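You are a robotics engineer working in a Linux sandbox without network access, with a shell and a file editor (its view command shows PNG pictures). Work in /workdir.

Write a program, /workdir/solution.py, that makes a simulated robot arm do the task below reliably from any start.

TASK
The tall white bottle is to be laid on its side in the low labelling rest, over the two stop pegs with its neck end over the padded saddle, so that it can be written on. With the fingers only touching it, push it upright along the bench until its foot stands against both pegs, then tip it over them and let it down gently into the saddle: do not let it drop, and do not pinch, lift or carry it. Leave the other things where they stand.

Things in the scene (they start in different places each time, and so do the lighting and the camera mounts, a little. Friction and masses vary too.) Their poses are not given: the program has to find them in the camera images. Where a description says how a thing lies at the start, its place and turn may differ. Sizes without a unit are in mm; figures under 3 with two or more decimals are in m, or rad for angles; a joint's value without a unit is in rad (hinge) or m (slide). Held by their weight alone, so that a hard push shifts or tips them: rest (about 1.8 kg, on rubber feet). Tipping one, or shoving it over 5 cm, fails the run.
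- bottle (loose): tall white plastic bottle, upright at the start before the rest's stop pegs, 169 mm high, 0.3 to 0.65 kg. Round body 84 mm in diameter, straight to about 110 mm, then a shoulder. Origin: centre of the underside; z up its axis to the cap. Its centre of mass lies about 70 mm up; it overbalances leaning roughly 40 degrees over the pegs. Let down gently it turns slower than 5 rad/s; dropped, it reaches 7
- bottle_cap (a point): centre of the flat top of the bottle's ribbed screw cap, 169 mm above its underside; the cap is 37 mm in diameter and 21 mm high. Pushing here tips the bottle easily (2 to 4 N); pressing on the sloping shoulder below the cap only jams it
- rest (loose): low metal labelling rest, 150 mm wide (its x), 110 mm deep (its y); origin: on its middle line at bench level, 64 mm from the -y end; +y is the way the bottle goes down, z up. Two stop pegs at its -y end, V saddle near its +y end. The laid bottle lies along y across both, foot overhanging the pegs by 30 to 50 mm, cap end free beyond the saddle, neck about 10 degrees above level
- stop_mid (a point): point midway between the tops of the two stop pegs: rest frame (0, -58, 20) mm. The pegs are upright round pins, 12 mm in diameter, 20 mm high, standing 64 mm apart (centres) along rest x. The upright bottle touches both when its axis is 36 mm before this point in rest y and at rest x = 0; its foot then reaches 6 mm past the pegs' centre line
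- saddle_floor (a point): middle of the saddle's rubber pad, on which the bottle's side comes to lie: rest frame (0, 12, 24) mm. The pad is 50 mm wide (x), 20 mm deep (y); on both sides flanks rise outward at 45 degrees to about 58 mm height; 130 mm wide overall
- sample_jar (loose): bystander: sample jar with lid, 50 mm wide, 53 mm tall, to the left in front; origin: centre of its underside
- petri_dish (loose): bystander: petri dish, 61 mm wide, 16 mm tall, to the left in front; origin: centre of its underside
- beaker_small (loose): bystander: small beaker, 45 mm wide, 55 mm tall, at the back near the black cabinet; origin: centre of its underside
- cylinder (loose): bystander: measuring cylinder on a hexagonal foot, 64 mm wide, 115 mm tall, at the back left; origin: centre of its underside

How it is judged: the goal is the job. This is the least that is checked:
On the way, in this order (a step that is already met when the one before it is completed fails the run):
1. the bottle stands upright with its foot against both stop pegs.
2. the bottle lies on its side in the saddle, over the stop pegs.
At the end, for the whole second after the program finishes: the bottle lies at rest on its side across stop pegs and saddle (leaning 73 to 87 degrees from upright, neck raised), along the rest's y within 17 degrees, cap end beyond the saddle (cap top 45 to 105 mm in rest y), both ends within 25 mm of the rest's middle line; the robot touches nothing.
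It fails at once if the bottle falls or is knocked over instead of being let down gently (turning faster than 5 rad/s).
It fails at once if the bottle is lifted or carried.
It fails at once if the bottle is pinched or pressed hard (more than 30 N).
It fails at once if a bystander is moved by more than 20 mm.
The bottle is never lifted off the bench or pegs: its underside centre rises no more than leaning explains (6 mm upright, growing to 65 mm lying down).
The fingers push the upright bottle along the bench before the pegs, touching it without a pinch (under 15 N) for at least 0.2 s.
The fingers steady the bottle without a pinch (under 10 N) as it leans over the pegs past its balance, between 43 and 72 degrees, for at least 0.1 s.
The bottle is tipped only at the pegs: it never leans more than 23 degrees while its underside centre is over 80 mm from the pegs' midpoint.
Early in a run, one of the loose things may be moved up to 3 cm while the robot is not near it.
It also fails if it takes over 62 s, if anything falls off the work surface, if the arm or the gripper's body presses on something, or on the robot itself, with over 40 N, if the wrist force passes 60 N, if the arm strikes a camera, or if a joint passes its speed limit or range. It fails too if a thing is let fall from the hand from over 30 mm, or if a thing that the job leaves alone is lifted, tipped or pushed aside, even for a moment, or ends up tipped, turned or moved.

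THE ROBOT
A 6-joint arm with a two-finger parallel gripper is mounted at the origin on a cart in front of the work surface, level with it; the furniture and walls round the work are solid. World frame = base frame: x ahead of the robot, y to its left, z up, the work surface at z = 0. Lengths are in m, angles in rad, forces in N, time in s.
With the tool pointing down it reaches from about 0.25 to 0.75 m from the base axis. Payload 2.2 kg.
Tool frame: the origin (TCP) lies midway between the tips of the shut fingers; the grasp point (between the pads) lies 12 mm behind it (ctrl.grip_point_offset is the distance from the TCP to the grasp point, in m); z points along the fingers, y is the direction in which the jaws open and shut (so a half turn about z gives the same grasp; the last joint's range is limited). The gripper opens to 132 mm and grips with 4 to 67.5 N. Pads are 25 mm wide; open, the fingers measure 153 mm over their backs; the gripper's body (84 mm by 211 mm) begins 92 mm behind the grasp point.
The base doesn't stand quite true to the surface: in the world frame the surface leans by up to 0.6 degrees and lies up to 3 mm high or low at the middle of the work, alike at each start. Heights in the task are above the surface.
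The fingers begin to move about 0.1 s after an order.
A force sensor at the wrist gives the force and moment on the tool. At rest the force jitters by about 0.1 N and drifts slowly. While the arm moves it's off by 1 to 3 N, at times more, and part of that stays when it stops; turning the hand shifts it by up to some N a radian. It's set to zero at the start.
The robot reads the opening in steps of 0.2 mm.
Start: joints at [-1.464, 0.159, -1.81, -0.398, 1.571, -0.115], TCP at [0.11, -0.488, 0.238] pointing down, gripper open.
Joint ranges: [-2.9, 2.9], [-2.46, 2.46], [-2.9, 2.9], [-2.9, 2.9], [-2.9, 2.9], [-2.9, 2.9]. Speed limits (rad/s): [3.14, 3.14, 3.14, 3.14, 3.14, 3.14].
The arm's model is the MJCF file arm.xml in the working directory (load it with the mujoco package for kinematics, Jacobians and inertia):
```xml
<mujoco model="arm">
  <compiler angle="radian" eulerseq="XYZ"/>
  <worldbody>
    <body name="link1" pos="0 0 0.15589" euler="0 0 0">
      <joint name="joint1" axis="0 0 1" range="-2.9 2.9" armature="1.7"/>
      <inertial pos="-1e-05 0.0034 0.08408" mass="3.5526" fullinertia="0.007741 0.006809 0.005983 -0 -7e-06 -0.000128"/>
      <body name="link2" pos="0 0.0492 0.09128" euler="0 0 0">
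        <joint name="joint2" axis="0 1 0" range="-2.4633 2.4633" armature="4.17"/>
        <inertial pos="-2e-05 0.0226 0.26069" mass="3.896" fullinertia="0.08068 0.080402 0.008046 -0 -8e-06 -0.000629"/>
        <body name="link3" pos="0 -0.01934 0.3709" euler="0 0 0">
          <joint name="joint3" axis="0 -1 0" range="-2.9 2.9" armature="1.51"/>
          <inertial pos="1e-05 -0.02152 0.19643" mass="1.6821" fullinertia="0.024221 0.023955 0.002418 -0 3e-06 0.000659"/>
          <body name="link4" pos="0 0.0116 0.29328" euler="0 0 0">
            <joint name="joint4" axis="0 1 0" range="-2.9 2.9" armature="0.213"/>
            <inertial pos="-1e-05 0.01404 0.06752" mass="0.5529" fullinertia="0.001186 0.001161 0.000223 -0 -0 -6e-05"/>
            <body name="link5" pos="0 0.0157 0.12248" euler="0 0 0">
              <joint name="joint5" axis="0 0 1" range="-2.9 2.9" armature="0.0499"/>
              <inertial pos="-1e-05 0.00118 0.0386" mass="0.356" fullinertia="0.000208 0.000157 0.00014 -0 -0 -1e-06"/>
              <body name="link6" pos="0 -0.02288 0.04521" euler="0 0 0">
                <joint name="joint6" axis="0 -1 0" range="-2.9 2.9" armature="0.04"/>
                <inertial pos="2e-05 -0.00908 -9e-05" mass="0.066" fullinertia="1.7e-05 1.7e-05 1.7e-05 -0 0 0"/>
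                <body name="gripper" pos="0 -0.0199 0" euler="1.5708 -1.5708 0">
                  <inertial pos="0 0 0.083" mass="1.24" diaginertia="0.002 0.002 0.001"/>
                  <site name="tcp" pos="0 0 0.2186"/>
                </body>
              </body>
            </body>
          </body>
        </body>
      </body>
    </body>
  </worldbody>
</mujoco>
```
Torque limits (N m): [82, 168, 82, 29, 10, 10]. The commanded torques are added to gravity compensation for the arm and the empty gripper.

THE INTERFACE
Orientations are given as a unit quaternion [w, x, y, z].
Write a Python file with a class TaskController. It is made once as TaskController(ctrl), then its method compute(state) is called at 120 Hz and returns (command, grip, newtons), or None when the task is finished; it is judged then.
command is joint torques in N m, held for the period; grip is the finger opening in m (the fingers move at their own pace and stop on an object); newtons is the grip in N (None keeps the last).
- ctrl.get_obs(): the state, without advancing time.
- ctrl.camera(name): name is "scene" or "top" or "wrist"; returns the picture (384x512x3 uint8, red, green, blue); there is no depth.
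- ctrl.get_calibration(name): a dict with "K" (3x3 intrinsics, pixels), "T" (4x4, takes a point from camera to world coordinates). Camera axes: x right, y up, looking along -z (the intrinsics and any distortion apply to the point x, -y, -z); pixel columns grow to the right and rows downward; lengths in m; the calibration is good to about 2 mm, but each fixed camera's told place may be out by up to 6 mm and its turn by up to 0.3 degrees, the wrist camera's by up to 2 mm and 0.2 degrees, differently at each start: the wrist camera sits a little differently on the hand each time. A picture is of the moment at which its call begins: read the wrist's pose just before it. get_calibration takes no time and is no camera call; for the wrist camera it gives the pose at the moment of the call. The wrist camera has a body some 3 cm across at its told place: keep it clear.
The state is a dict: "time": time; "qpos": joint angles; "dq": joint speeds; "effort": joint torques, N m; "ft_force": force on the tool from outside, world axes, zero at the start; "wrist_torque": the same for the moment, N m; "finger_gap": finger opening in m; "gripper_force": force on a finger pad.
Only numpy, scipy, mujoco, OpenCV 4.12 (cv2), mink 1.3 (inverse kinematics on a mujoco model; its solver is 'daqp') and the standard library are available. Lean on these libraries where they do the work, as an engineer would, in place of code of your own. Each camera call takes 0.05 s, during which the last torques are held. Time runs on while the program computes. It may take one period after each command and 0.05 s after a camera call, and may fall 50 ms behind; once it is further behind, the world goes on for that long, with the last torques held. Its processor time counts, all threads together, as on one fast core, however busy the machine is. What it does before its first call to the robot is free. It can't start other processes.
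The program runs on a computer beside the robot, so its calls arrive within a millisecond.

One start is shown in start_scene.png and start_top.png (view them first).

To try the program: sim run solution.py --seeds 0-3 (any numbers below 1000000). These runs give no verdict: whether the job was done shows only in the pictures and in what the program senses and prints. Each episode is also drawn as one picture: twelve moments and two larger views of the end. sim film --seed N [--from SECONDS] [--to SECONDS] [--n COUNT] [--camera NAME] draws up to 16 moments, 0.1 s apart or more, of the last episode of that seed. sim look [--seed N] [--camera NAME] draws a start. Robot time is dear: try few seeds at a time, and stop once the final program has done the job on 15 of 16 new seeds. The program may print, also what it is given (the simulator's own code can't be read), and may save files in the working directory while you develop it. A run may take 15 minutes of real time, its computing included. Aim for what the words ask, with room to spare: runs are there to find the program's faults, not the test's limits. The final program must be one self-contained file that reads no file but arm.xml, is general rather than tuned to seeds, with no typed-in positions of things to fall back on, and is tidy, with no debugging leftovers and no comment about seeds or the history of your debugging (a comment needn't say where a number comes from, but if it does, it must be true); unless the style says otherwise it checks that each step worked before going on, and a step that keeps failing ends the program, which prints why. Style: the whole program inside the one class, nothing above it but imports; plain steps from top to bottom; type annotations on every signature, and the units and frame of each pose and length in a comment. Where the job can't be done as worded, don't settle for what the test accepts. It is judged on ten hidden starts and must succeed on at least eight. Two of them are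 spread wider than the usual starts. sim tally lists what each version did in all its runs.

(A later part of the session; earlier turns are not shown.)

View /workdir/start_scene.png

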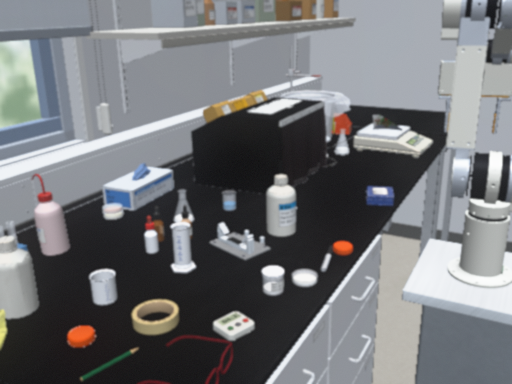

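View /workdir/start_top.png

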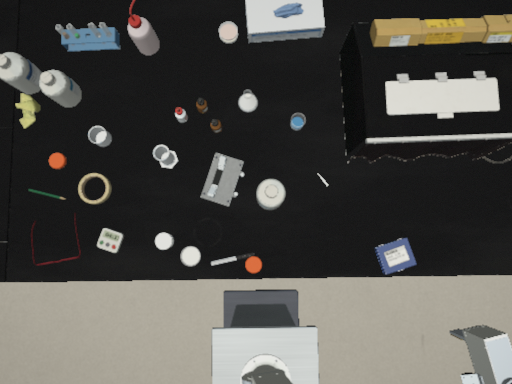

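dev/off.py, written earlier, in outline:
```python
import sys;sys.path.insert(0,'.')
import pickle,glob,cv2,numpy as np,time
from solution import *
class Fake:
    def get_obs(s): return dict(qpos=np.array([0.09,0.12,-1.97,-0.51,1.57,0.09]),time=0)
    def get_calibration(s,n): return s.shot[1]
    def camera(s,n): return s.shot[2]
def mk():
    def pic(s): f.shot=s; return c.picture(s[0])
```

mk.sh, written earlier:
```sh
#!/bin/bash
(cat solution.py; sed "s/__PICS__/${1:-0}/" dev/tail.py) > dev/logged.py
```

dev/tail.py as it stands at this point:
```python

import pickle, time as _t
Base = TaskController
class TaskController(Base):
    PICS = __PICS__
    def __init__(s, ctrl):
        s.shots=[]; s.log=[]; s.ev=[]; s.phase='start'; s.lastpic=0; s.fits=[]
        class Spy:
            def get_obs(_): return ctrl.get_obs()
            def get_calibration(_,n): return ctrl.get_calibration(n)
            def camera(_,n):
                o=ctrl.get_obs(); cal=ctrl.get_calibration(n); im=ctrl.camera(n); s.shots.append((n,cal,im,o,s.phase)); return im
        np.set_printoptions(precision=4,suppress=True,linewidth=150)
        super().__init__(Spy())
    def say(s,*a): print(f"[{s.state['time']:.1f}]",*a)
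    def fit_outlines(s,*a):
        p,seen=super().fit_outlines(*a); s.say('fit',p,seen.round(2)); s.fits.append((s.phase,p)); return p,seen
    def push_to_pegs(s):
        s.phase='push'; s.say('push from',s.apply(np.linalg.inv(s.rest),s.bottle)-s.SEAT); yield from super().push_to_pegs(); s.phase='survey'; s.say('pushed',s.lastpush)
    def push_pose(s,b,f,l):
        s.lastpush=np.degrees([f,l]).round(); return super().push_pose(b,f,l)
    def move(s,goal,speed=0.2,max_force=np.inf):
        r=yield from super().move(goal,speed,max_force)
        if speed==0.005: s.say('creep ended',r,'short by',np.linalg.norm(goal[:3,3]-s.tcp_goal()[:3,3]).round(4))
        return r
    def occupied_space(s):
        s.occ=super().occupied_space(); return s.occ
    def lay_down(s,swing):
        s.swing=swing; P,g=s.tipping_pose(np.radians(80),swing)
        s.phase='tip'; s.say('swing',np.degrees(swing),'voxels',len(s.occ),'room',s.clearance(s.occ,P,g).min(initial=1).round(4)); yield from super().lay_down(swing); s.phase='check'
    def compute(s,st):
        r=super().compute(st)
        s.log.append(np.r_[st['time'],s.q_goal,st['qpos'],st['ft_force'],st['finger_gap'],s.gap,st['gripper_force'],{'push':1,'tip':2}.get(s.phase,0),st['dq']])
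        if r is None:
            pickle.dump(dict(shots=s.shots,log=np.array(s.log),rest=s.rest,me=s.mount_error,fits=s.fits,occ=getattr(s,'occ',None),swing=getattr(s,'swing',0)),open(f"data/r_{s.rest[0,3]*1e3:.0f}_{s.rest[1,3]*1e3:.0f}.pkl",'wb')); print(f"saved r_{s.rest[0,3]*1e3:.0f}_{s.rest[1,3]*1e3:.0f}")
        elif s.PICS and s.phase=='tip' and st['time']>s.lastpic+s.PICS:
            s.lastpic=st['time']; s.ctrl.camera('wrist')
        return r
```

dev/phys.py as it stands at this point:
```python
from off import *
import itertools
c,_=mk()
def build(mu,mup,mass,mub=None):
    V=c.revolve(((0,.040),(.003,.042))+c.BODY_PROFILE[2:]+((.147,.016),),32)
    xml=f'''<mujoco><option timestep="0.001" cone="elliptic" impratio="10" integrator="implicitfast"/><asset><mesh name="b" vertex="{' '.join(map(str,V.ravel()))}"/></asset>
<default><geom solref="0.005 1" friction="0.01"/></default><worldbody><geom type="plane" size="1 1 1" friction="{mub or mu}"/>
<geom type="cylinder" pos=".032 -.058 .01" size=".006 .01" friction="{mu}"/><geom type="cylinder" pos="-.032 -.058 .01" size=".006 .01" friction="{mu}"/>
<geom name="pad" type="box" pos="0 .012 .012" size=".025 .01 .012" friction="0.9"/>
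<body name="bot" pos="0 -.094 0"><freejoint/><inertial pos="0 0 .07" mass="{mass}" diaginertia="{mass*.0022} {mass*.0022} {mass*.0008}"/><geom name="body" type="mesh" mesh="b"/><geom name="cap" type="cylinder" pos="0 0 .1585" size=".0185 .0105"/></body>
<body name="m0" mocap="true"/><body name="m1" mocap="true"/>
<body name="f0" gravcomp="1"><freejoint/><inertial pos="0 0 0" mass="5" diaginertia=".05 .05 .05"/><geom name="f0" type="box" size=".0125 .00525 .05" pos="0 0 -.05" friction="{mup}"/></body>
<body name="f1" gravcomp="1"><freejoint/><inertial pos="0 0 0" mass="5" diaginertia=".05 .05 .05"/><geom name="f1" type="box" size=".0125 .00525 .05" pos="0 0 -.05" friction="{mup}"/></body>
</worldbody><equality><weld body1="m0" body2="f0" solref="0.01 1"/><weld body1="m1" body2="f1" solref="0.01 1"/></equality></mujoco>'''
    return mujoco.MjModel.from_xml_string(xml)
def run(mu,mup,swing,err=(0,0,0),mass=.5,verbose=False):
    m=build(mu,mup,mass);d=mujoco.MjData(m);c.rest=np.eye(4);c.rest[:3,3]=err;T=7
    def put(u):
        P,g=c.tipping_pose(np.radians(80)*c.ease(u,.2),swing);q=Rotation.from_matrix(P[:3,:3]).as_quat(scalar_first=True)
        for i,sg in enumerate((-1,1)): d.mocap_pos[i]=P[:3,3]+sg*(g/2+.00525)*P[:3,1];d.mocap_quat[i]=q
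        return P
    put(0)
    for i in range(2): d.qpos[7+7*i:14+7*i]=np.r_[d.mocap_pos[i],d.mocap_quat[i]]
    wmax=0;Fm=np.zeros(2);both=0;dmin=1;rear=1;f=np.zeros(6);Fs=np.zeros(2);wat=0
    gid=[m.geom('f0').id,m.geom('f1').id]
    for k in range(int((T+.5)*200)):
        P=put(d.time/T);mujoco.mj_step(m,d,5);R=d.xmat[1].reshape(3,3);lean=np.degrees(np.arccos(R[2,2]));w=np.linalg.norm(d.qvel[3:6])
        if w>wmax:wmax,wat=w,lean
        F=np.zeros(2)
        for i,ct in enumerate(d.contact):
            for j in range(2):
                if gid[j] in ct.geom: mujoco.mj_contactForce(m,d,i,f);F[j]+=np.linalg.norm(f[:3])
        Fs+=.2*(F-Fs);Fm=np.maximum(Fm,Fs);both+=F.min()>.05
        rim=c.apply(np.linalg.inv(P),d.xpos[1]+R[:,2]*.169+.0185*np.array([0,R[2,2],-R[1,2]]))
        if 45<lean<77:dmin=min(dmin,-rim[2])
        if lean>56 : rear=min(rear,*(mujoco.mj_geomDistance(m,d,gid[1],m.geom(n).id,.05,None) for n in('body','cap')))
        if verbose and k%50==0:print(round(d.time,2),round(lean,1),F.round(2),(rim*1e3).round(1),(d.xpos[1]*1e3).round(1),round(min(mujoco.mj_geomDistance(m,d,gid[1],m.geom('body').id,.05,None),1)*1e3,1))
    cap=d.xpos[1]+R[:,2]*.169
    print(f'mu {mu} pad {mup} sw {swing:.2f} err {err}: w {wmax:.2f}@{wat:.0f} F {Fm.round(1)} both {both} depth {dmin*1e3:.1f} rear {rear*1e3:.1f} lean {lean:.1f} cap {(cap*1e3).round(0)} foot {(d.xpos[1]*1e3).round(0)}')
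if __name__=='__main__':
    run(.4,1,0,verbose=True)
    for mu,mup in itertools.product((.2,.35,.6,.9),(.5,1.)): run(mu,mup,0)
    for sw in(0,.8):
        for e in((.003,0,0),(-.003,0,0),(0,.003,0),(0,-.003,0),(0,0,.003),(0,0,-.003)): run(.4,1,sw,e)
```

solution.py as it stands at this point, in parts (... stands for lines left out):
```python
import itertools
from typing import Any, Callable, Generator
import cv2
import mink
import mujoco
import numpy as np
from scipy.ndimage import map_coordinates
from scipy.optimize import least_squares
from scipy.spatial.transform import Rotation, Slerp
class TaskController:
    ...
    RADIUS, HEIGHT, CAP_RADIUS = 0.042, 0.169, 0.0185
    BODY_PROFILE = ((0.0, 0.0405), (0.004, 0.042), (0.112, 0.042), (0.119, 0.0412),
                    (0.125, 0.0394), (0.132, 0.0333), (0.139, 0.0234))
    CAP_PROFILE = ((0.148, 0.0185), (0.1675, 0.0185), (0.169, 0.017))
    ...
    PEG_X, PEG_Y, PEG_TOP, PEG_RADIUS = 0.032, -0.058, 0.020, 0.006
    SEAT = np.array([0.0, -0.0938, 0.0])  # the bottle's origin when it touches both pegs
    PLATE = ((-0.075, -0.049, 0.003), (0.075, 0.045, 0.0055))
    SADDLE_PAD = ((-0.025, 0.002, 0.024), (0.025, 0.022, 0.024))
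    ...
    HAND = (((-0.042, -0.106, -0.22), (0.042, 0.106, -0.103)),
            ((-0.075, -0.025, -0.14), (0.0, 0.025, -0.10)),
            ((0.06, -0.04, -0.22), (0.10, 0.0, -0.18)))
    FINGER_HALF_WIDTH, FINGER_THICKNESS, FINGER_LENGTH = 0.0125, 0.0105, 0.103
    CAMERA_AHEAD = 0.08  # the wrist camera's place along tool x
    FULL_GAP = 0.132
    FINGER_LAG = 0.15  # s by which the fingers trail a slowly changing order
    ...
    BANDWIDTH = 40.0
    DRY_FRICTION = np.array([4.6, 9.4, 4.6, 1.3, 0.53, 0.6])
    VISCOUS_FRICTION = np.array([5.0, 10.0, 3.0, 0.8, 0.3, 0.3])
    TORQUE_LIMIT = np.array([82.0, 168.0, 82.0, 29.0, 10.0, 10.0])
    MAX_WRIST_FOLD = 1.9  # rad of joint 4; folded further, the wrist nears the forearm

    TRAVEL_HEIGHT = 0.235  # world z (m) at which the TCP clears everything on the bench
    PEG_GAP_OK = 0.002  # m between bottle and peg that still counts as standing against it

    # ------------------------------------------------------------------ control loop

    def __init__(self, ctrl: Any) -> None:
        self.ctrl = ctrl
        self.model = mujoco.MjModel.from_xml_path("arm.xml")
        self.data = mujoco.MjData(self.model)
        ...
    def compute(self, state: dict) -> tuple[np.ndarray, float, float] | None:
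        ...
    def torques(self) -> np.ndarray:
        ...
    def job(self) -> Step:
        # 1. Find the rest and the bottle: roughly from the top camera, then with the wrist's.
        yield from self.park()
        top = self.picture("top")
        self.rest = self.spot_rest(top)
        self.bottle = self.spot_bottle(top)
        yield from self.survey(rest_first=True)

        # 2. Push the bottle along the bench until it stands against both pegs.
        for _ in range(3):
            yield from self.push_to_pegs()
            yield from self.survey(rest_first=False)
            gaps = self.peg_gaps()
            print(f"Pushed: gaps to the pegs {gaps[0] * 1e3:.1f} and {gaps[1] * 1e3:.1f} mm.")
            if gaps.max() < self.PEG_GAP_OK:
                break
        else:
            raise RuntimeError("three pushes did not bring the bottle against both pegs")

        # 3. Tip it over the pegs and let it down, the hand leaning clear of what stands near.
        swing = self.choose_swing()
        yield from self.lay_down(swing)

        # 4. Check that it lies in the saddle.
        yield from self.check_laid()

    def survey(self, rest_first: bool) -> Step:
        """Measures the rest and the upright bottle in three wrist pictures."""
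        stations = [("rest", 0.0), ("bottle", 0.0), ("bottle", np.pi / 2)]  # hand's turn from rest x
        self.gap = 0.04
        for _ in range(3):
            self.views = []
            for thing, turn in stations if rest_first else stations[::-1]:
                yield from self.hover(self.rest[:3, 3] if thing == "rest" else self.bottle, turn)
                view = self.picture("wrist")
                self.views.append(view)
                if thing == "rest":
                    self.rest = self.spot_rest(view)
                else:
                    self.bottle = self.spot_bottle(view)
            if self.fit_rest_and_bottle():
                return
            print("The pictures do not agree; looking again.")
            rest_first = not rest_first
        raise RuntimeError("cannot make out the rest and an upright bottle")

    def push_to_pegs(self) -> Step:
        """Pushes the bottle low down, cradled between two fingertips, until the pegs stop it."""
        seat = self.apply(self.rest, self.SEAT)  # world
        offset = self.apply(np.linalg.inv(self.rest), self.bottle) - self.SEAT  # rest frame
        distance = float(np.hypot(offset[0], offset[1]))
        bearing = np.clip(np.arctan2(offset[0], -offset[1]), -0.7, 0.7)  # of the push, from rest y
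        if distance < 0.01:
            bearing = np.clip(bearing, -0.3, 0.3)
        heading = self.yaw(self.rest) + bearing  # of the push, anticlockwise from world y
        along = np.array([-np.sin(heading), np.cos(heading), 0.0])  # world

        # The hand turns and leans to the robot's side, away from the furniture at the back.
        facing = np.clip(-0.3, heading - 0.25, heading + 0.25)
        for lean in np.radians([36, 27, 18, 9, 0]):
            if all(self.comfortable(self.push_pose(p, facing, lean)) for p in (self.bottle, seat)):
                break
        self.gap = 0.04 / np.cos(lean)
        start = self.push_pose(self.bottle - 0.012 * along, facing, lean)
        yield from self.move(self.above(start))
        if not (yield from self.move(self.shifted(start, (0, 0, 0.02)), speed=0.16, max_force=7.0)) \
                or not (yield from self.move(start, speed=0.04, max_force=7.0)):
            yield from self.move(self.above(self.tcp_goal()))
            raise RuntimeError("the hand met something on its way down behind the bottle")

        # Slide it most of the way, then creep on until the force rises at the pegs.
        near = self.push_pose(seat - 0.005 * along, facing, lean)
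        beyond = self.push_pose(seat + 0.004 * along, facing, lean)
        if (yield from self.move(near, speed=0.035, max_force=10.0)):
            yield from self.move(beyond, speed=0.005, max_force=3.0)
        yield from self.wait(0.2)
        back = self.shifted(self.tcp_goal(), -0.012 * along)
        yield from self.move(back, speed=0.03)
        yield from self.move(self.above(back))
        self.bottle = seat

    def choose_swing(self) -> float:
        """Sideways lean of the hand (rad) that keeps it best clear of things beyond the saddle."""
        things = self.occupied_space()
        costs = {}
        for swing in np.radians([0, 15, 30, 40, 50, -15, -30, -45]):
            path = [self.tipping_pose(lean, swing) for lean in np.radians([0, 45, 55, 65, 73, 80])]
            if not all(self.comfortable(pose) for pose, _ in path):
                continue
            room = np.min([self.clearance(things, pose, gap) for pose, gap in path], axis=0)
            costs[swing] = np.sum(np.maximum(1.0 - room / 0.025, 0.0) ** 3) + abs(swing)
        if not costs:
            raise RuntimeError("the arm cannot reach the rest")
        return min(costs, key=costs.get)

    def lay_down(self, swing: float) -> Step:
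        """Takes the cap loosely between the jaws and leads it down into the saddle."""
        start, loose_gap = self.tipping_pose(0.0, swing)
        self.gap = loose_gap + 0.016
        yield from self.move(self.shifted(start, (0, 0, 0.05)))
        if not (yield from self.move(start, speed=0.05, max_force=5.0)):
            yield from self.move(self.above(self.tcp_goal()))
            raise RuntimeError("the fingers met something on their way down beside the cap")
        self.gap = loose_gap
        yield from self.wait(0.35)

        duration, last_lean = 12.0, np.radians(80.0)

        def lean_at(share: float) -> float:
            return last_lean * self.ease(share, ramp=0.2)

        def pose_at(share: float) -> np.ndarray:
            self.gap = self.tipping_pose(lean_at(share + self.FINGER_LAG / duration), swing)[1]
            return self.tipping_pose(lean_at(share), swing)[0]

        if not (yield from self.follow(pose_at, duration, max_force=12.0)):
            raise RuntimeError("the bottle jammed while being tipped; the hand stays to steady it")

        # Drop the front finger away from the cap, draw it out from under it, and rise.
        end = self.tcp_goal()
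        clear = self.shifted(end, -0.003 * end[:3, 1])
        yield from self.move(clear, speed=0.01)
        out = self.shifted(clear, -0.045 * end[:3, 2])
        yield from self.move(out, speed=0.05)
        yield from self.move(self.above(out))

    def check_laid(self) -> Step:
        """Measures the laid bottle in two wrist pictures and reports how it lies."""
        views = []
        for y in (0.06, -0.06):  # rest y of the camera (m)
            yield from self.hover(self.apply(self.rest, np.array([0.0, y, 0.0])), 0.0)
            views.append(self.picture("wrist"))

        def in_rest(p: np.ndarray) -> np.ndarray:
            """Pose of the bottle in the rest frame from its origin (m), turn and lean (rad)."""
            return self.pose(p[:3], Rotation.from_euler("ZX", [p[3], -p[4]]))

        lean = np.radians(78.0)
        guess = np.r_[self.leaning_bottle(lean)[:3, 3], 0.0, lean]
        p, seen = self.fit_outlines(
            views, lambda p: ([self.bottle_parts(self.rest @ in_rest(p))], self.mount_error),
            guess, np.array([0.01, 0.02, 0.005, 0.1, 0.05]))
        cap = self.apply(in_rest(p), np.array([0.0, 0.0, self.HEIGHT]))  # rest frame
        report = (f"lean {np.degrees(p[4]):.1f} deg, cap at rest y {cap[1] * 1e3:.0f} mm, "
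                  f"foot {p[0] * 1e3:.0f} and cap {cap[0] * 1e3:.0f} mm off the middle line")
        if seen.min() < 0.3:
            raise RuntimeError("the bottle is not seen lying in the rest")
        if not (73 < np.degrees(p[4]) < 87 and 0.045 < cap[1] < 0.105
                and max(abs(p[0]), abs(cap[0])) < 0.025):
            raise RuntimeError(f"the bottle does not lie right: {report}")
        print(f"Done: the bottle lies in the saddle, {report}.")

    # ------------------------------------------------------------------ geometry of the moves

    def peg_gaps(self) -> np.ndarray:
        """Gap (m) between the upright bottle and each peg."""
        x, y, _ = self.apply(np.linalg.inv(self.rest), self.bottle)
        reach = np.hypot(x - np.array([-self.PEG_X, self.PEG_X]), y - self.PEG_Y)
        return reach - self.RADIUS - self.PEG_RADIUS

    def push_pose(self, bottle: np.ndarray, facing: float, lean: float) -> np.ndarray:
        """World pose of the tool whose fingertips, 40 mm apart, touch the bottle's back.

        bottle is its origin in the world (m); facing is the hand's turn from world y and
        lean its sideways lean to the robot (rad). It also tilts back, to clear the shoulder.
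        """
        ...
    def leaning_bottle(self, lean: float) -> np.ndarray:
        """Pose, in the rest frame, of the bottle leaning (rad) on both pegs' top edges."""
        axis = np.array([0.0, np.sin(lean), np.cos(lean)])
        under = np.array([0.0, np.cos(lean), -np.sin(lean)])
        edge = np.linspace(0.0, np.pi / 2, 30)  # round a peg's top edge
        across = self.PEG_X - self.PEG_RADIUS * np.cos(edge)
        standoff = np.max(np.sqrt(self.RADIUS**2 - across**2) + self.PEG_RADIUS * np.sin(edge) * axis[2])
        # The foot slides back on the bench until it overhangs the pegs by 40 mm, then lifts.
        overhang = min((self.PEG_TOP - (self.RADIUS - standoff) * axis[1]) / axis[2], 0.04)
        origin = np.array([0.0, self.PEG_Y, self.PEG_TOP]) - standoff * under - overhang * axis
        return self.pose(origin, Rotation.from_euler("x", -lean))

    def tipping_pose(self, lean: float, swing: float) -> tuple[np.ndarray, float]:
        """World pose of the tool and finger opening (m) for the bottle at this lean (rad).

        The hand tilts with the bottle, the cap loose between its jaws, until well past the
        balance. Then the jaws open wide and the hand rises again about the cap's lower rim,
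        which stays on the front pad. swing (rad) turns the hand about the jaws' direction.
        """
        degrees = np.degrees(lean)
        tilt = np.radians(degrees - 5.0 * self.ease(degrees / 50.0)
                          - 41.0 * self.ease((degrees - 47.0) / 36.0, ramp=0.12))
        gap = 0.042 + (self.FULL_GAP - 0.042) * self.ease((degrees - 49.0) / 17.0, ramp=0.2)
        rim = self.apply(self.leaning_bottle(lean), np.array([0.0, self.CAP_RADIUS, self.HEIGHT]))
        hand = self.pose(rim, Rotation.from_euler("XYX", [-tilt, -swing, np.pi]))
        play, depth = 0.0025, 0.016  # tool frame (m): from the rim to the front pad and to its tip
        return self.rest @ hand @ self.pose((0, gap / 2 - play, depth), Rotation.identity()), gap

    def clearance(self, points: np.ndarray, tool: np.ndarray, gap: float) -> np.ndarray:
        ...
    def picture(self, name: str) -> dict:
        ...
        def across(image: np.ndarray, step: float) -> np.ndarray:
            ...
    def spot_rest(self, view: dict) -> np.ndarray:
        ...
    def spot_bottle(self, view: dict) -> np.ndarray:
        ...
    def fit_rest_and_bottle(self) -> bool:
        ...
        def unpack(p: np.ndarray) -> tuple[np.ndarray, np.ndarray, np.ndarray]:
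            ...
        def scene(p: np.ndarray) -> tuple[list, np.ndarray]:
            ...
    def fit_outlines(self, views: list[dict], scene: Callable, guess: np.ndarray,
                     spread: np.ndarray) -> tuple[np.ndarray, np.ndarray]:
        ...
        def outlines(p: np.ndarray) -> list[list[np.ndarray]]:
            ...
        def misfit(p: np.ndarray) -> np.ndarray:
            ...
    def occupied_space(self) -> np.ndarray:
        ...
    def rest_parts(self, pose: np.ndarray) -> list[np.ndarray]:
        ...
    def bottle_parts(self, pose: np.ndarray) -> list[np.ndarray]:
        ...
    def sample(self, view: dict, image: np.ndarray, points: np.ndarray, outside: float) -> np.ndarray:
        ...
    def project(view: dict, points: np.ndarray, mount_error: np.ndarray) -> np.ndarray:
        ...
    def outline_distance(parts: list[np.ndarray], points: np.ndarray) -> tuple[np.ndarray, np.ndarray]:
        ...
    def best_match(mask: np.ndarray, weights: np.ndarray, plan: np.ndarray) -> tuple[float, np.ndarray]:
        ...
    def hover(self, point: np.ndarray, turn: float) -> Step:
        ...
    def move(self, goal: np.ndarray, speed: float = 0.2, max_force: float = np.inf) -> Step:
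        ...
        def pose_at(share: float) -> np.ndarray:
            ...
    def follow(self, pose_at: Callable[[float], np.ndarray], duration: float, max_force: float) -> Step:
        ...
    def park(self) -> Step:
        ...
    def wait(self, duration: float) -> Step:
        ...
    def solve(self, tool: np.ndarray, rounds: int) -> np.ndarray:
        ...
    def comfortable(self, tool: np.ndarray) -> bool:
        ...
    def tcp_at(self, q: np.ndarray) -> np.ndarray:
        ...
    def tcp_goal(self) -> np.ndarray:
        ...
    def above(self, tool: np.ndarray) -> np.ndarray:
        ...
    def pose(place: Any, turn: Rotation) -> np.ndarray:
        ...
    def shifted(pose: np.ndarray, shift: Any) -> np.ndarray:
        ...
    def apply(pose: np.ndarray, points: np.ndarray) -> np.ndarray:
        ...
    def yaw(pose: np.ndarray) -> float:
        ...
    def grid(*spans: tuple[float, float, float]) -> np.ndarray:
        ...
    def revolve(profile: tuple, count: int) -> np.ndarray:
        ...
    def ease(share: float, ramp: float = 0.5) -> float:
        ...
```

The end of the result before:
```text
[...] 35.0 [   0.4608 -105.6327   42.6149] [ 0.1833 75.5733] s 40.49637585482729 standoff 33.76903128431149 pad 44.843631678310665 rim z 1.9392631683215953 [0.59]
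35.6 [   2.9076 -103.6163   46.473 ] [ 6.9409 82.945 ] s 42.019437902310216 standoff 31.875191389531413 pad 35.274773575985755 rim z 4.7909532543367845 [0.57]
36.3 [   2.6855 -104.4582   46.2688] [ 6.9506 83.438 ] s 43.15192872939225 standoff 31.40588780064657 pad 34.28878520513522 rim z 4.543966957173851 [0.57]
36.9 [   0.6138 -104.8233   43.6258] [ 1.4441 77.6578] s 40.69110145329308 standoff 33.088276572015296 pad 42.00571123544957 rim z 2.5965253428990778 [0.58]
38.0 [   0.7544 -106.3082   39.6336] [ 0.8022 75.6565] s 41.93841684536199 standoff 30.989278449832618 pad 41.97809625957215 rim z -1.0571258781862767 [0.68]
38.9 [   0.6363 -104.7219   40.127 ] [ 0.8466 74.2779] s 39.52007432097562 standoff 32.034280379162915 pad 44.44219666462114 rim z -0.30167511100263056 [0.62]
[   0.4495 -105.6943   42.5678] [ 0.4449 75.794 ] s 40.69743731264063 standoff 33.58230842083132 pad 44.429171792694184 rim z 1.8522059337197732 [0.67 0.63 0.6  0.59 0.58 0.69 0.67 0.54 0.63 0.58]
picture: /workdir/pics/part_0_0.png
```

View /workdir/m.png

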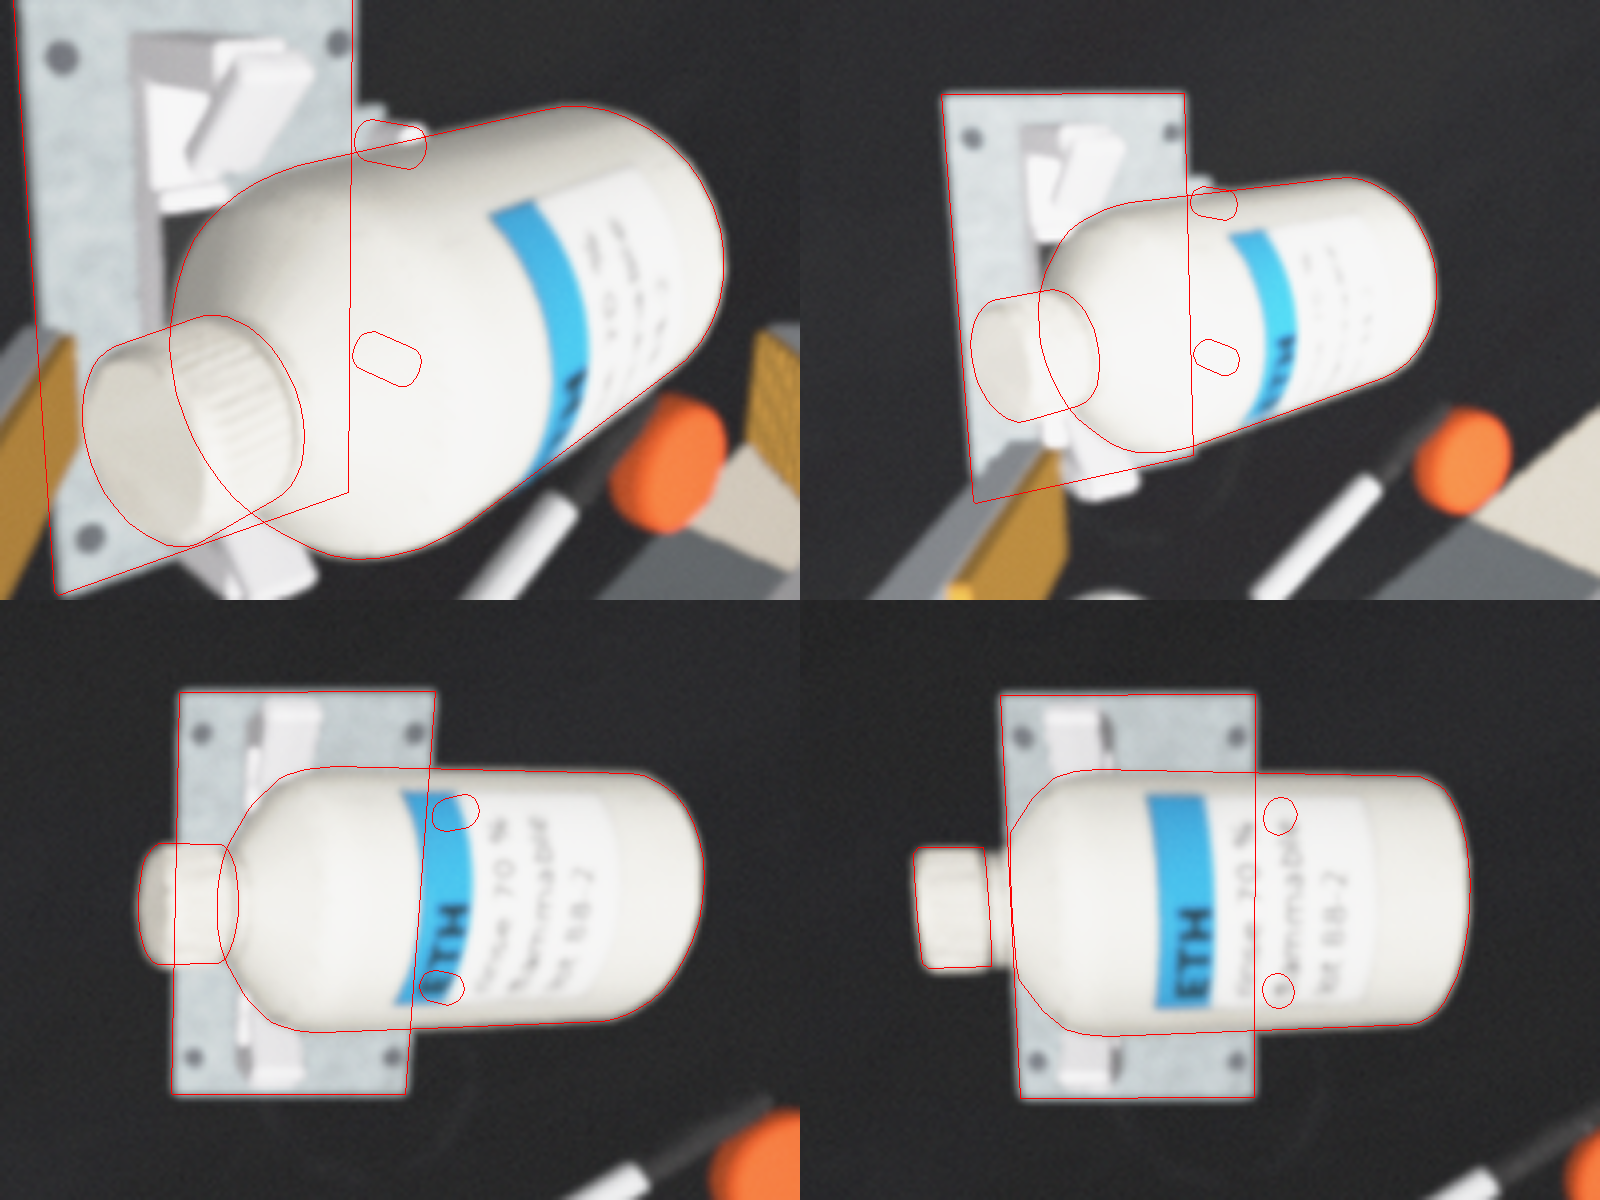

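```bash
cd /workdir; python - <<'E'
s=open('solution.py').read()
def rep(a,b):
    global s
    assert s.count(a)==1,(s.count(a),a); s=s.replace(a,b)
rep('''    PEG_GAP_OK = 0.002  # m between bottle and peg that still counts as standing against it
''','''    LAST_LEAN = np.radians(78.5)  # the hand's path ends a little past where the bottle lands
''')
rep('''        for _ in range(3):
            yield from self.push_to_pegs()
            yield from self.survey(rest_first=False)
            gaps = self.peg_gaps()
            print(f"Pushed: gaps to the pegs {gaps[0] * 1e3:.1f} and {gaps[1] * 1e3:.1f} mm.")
            if gaps.max() < self.PEG_GAP_OK:
                break
''','''        aim = self.SEAT.copy()  # rest frame (m)
        for allowed_gap in (0.0015, 0.0025, 0.0025):  # m
            yield from self.push_to_pegs(aim)
            yield from self.survey(rest_first=False)
            x, y, _ = self.apply(np.linalg.inv(self.rest), self.bottle)  # rest frame (m)
            gaps = np.hypot([x + self.PEG_X, x - self.PEG_X], y - self.PEG_Y) - self.RADIUS - self.PEG_RADIUS
            print(f"Pushed: gaps to the pegs {gaps[0] * 1e3:.1f} and {gaps[1] * 1e3:.1f} mm.")
            if gaps.max() < allowed_gap:
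                break
            if abs(x) < 0.005:  # a near miss is the hand's own offset: aim off by as much
                aim[0] -= x
''')
rep('''    def push_to_pegs(self) -> Step:
        """Pushes the bottle low down, cradled between two fingertips, until the pegs stop it."""
        seat = self.apply(self.rest, self.SEAT)  # world
        offset = self.apply(np.linalg.inv(self.rest), self.bottle) - self.SEAT  # rest frame
        distance = float(np.hypot(offset[0], offset[1]))
        bearing = np.clip(np.arctan2(offset[0], -offset[1]), -0.7, 0.7)  # of the push, from rest y
        if distance < 0.01:
            bearing = np.clip(bearing, -0.3, 0.3)
''','''    def push_to_pegs(self, aim: np.ndarray) -> Step:
        """Pushes the bottle with two fingertips, low down, to aim (rest frame, m) at the pegs."""
        seat = self.apply(self.rest, aim)  # world (m)
        offset = self.apply(np.linalg.inv(self.rest), self.bottle) - aim  # rest frame (m)
        bearing = np.arctan2(offset[0], max(-offset[1], 0.015))  # of the push, from rest y
''')
rep('''    def peg_gaps(self) -> np.ndarray:
        """Gap (m) between the upright bottle and each peg."""
        x, y, _ = self.apply(np.linalg.inv(self.rest), self.bottle)
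        reach = np.hypot(x - np.array([-self.PEG_X, self.PEG_X]), y - self.PEG_Y)
        return reach - self.RADIUS - self.PEG_RADIUS

''','')
rep('''            path = [self.tipping_pose(lean, swing) for lean in np.radians([0, 45, 55, 65, 73, 80])]
''','''            path = [self.tipping_pose(share * self.LAST_LEAN, swing) for share in (0, 0.6, 0.7, 0.8, 0.9, 1)]
''')
rep('''        duration, last_lean = 12.0, np.radians(80.0)

        def lean_at(share: float) -> float:
            return last_lean * self.ease(share, ramp=0.2)

        def pose_at(share: float) -> np.ndarray:
''','''        duration = 11.0  # s
        felt = []  # whether a pad bears the cap, at each moment well past the balance

        def lean_at(share: float) -> float:
            return self.LAST_LEAN * self.ease(share, ramp=0.2)

        def pose_at(share: float) -> np.ndarray:
            if 48 < np.degrees(lean_at(share)) < 70:
                felt.append(self.state["gripper_force"] > 0.03)
''')
rep('''the hand stays to steady it")

''','''the hand stays to steady it")
        print(f"Tipped: the front finger bore the cap for {np.mean(felt):.0%} of the let-down.")

''')
rep('''        yield from self.move(clear, speed=0.01)
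''','''        yield from self.move(clear, speed=0.01)
        if self.state["gripper_force"] > 0.1:
            raise RuntimeError("the saddle has not taken the bottle's weight; the hand stays to steady it")
''')
rep("by 40 mm, then lifts","by 38 mm, then lifts")
rep("/ axis[2], 0.04)","/ axis[2], 0.038)")
rep("- 41.0 * self.ease((degrees - 47.0) / 36.0, ramp=0.12))","- 43.0 * self.ease((degrees - 47.0) / 35.0, ramp=0.12))")
rep("lean = np.radians(78.0)","lean = np.radians(76.0)")
open('solution.py','w').write(s)
t=open('dev/tail.py').read()
t=t.replace("def push_to_pegs(s)","def push_to_pegs(s,aim)").replace("super().push_to_pegs()","super().push_to_pegs(aim)").replace("np.radians(80),swing","s.LAST_LEAN,swing")
open('dev/tail.py','w').write(t)
E
sed -i 's/np.radians(80)\*c.ease/c.LAST_LEAN*c.ease/' dev/phys.py
dev/mk.sh 0; sim run dev/logged.py --seeds 28;  sim run dev/logged.py --seeds 35
```

```text
seed 28: ran (53.02 s, 0.53 s of it while the program computed)
  peaks (forces smoothed over 0.04 s; joint_speed as a share of its limit): {'wrist_N': 5.52, 'joint_speed': 0.87}
  printed:
    [6.7] fit [ 0.656   0.2295  0.0016 -0.3834  0.5684  0.06    0.0007 -0.0027] [1.03 1.11 0.94 1.18 0.42 1.16]
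    [6.7] push from [-0.0178 -0.0962  0.    ]
    [14.8] creep ended False short by 0.0015
    [17.1] pushed [-18.  18.]
    [20.7] fit [ 0.6559  0.2291  0.0015 -0.3824  0.6192  0.141   0.0008 -0.0027] [0.81 0.86 0.8  0.88 0.92 0.97]
    Pushed: gaps to the pegs 0.5 and 2.0 mm.
    [20.7] push from [-0.0011 -0.0016  0.    ]
    [27.0] creep ended False short by 0.0018
    [29.2] pushed [-17.  18.]
    [32.8] fit [ 0.6558  0.2292  0.0015 -0.3822  0.6192  0.1411  0.0008 -0.0028] [0.81 0.86 0.8  0.88 0.92 0.98]
    Pushed: gaps to the pegs 0.5 and 2.0 mm.
    [32.8] swing 40.0 voxels 2892 room 0.0
    Tipped: the front finger bore the cap for 100% of the let-down.
    [51.7] fit [-0.0001 -0.103   0.0418 -0.0208  1.3002] [0.66 0.59]
    Done: the bottle lies in the saddle, lean 74.5 deg, cap at rest y 60 mm, foot -0 and cap 3 mm off the middle line.
    saved r_656_229
seed 28 drawn, picture: /workdir/pics/film_4_28.png
1 run
seed 35: ran (15.07 s, 0.56 s of it while the program computed)
  peaks (forces smoothed over 0.04 s; joint_speed as a share of its limit): {'wrist_N': 1.85, 'joint_speed': 0.52}
  printed:
    [6.0] fit [ 0.6081  0.0191 -0.0008  0.1223  0.6171 -0.1879  0.0003  0.    ] [1.04 1.14 0.87 1.18 0.33 1.17]
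    The pictures do not agree; looking again.
    [9.8] fit [ 0.6081  0.0191 -0.0008  0.1224  0.6171 -0.1879  0.0003  0.    ] [0.32 1.17 0.86 1.17 1.02 1.13]
    The pictures do not agree; looking again.
    [13.5] fit [ 0.6081  0.0191 -0.0008  0.1225  0.6171 -0.1879  0.0003  0.    ] [1.02 1.13 0.86 1.19 0.32 1.17]
    The pictures do not agree; looking again.
    Stopped at 13.5 s: cannot make out the rest and an upright bottle
    saved r_607_19
seed 35 drawn, picture: /workdir/pics/film_5_35.png
1 run
```

View /workdir/pics/film_4_28.png

```bash
cd /workdir; python dev/ana.py r_656_229; cat > dev/show.py <<'E'
from off import *
D=pickle.load(open(f'data/{sys.argv[1]}.pkl','rb'));c,pic=mk();c.rest=D['rest'];c.mount_error=D['me']
ims=[]
for i in map(int,sys.argv[2:]):
    s=D['shots'][i];v=pic(s);im=s[2][...,::-1].copy()
    if D['occ'] is not None:
        for u in c.project(v,D['occ'],np.zeros(2)).astype(int):
            if 0<=u[0]<512 and 0<=u[1]<384: im[u[1],u[0]]=(0,255,0)
    ims.append(im)
ims+=[ims[0]*0]*(-len(ims)%3);cv2.imwrite('m2.png',np.vstack([np.hstack(ims[i:i+3]) for i in range(0,len(ims),3)]))
print([(i,s[0],round(s[3]['time'],1)) for i,s in enumerate(D['shots'])])
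E
python dev/show.py r_656_229 7 8 9 10 11 13
```

View /workdir/m.png

View /workdir/m2.png

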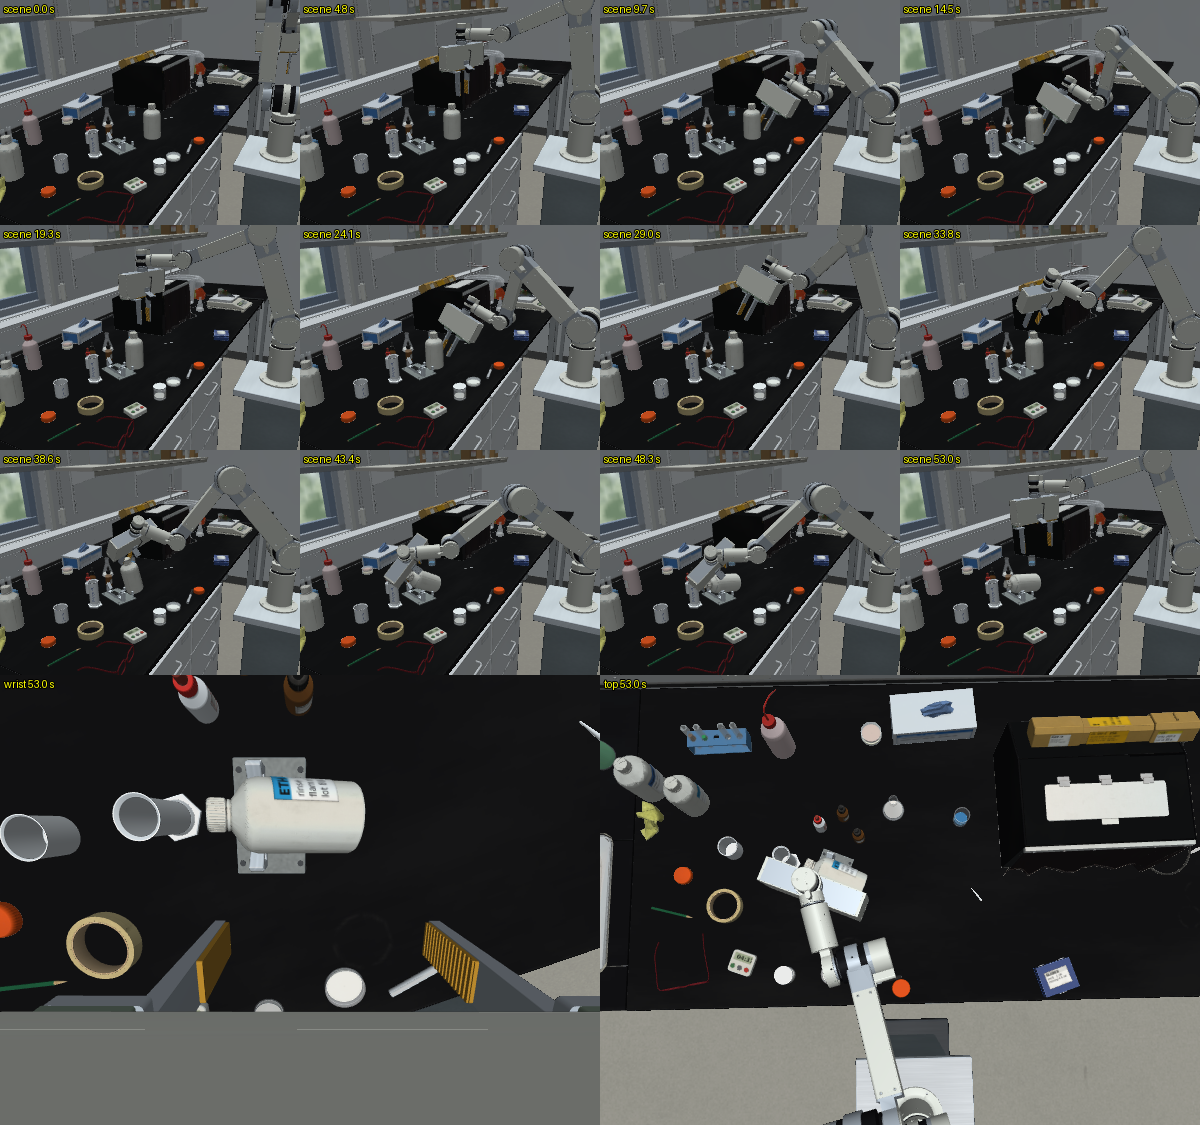

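```text
[(0, 'top', 0.2), (1, 'wrist', 3.7), (2, 'wrist', 4.9), (3, 'wrist', 6.7), (4, 'wrist', 18.0), (5, 'wrist', 19.8), (6, 'wrist', 20.7), (7, 'wrist', 30.1), (8, 'wrist', 31.9), (9, 'wrist', 32.8), (10, 'scene', 33.0), (11, 'top', 33.1), (12, 'wrist', 50.7), (13, 'wrist', 51.7)]
```

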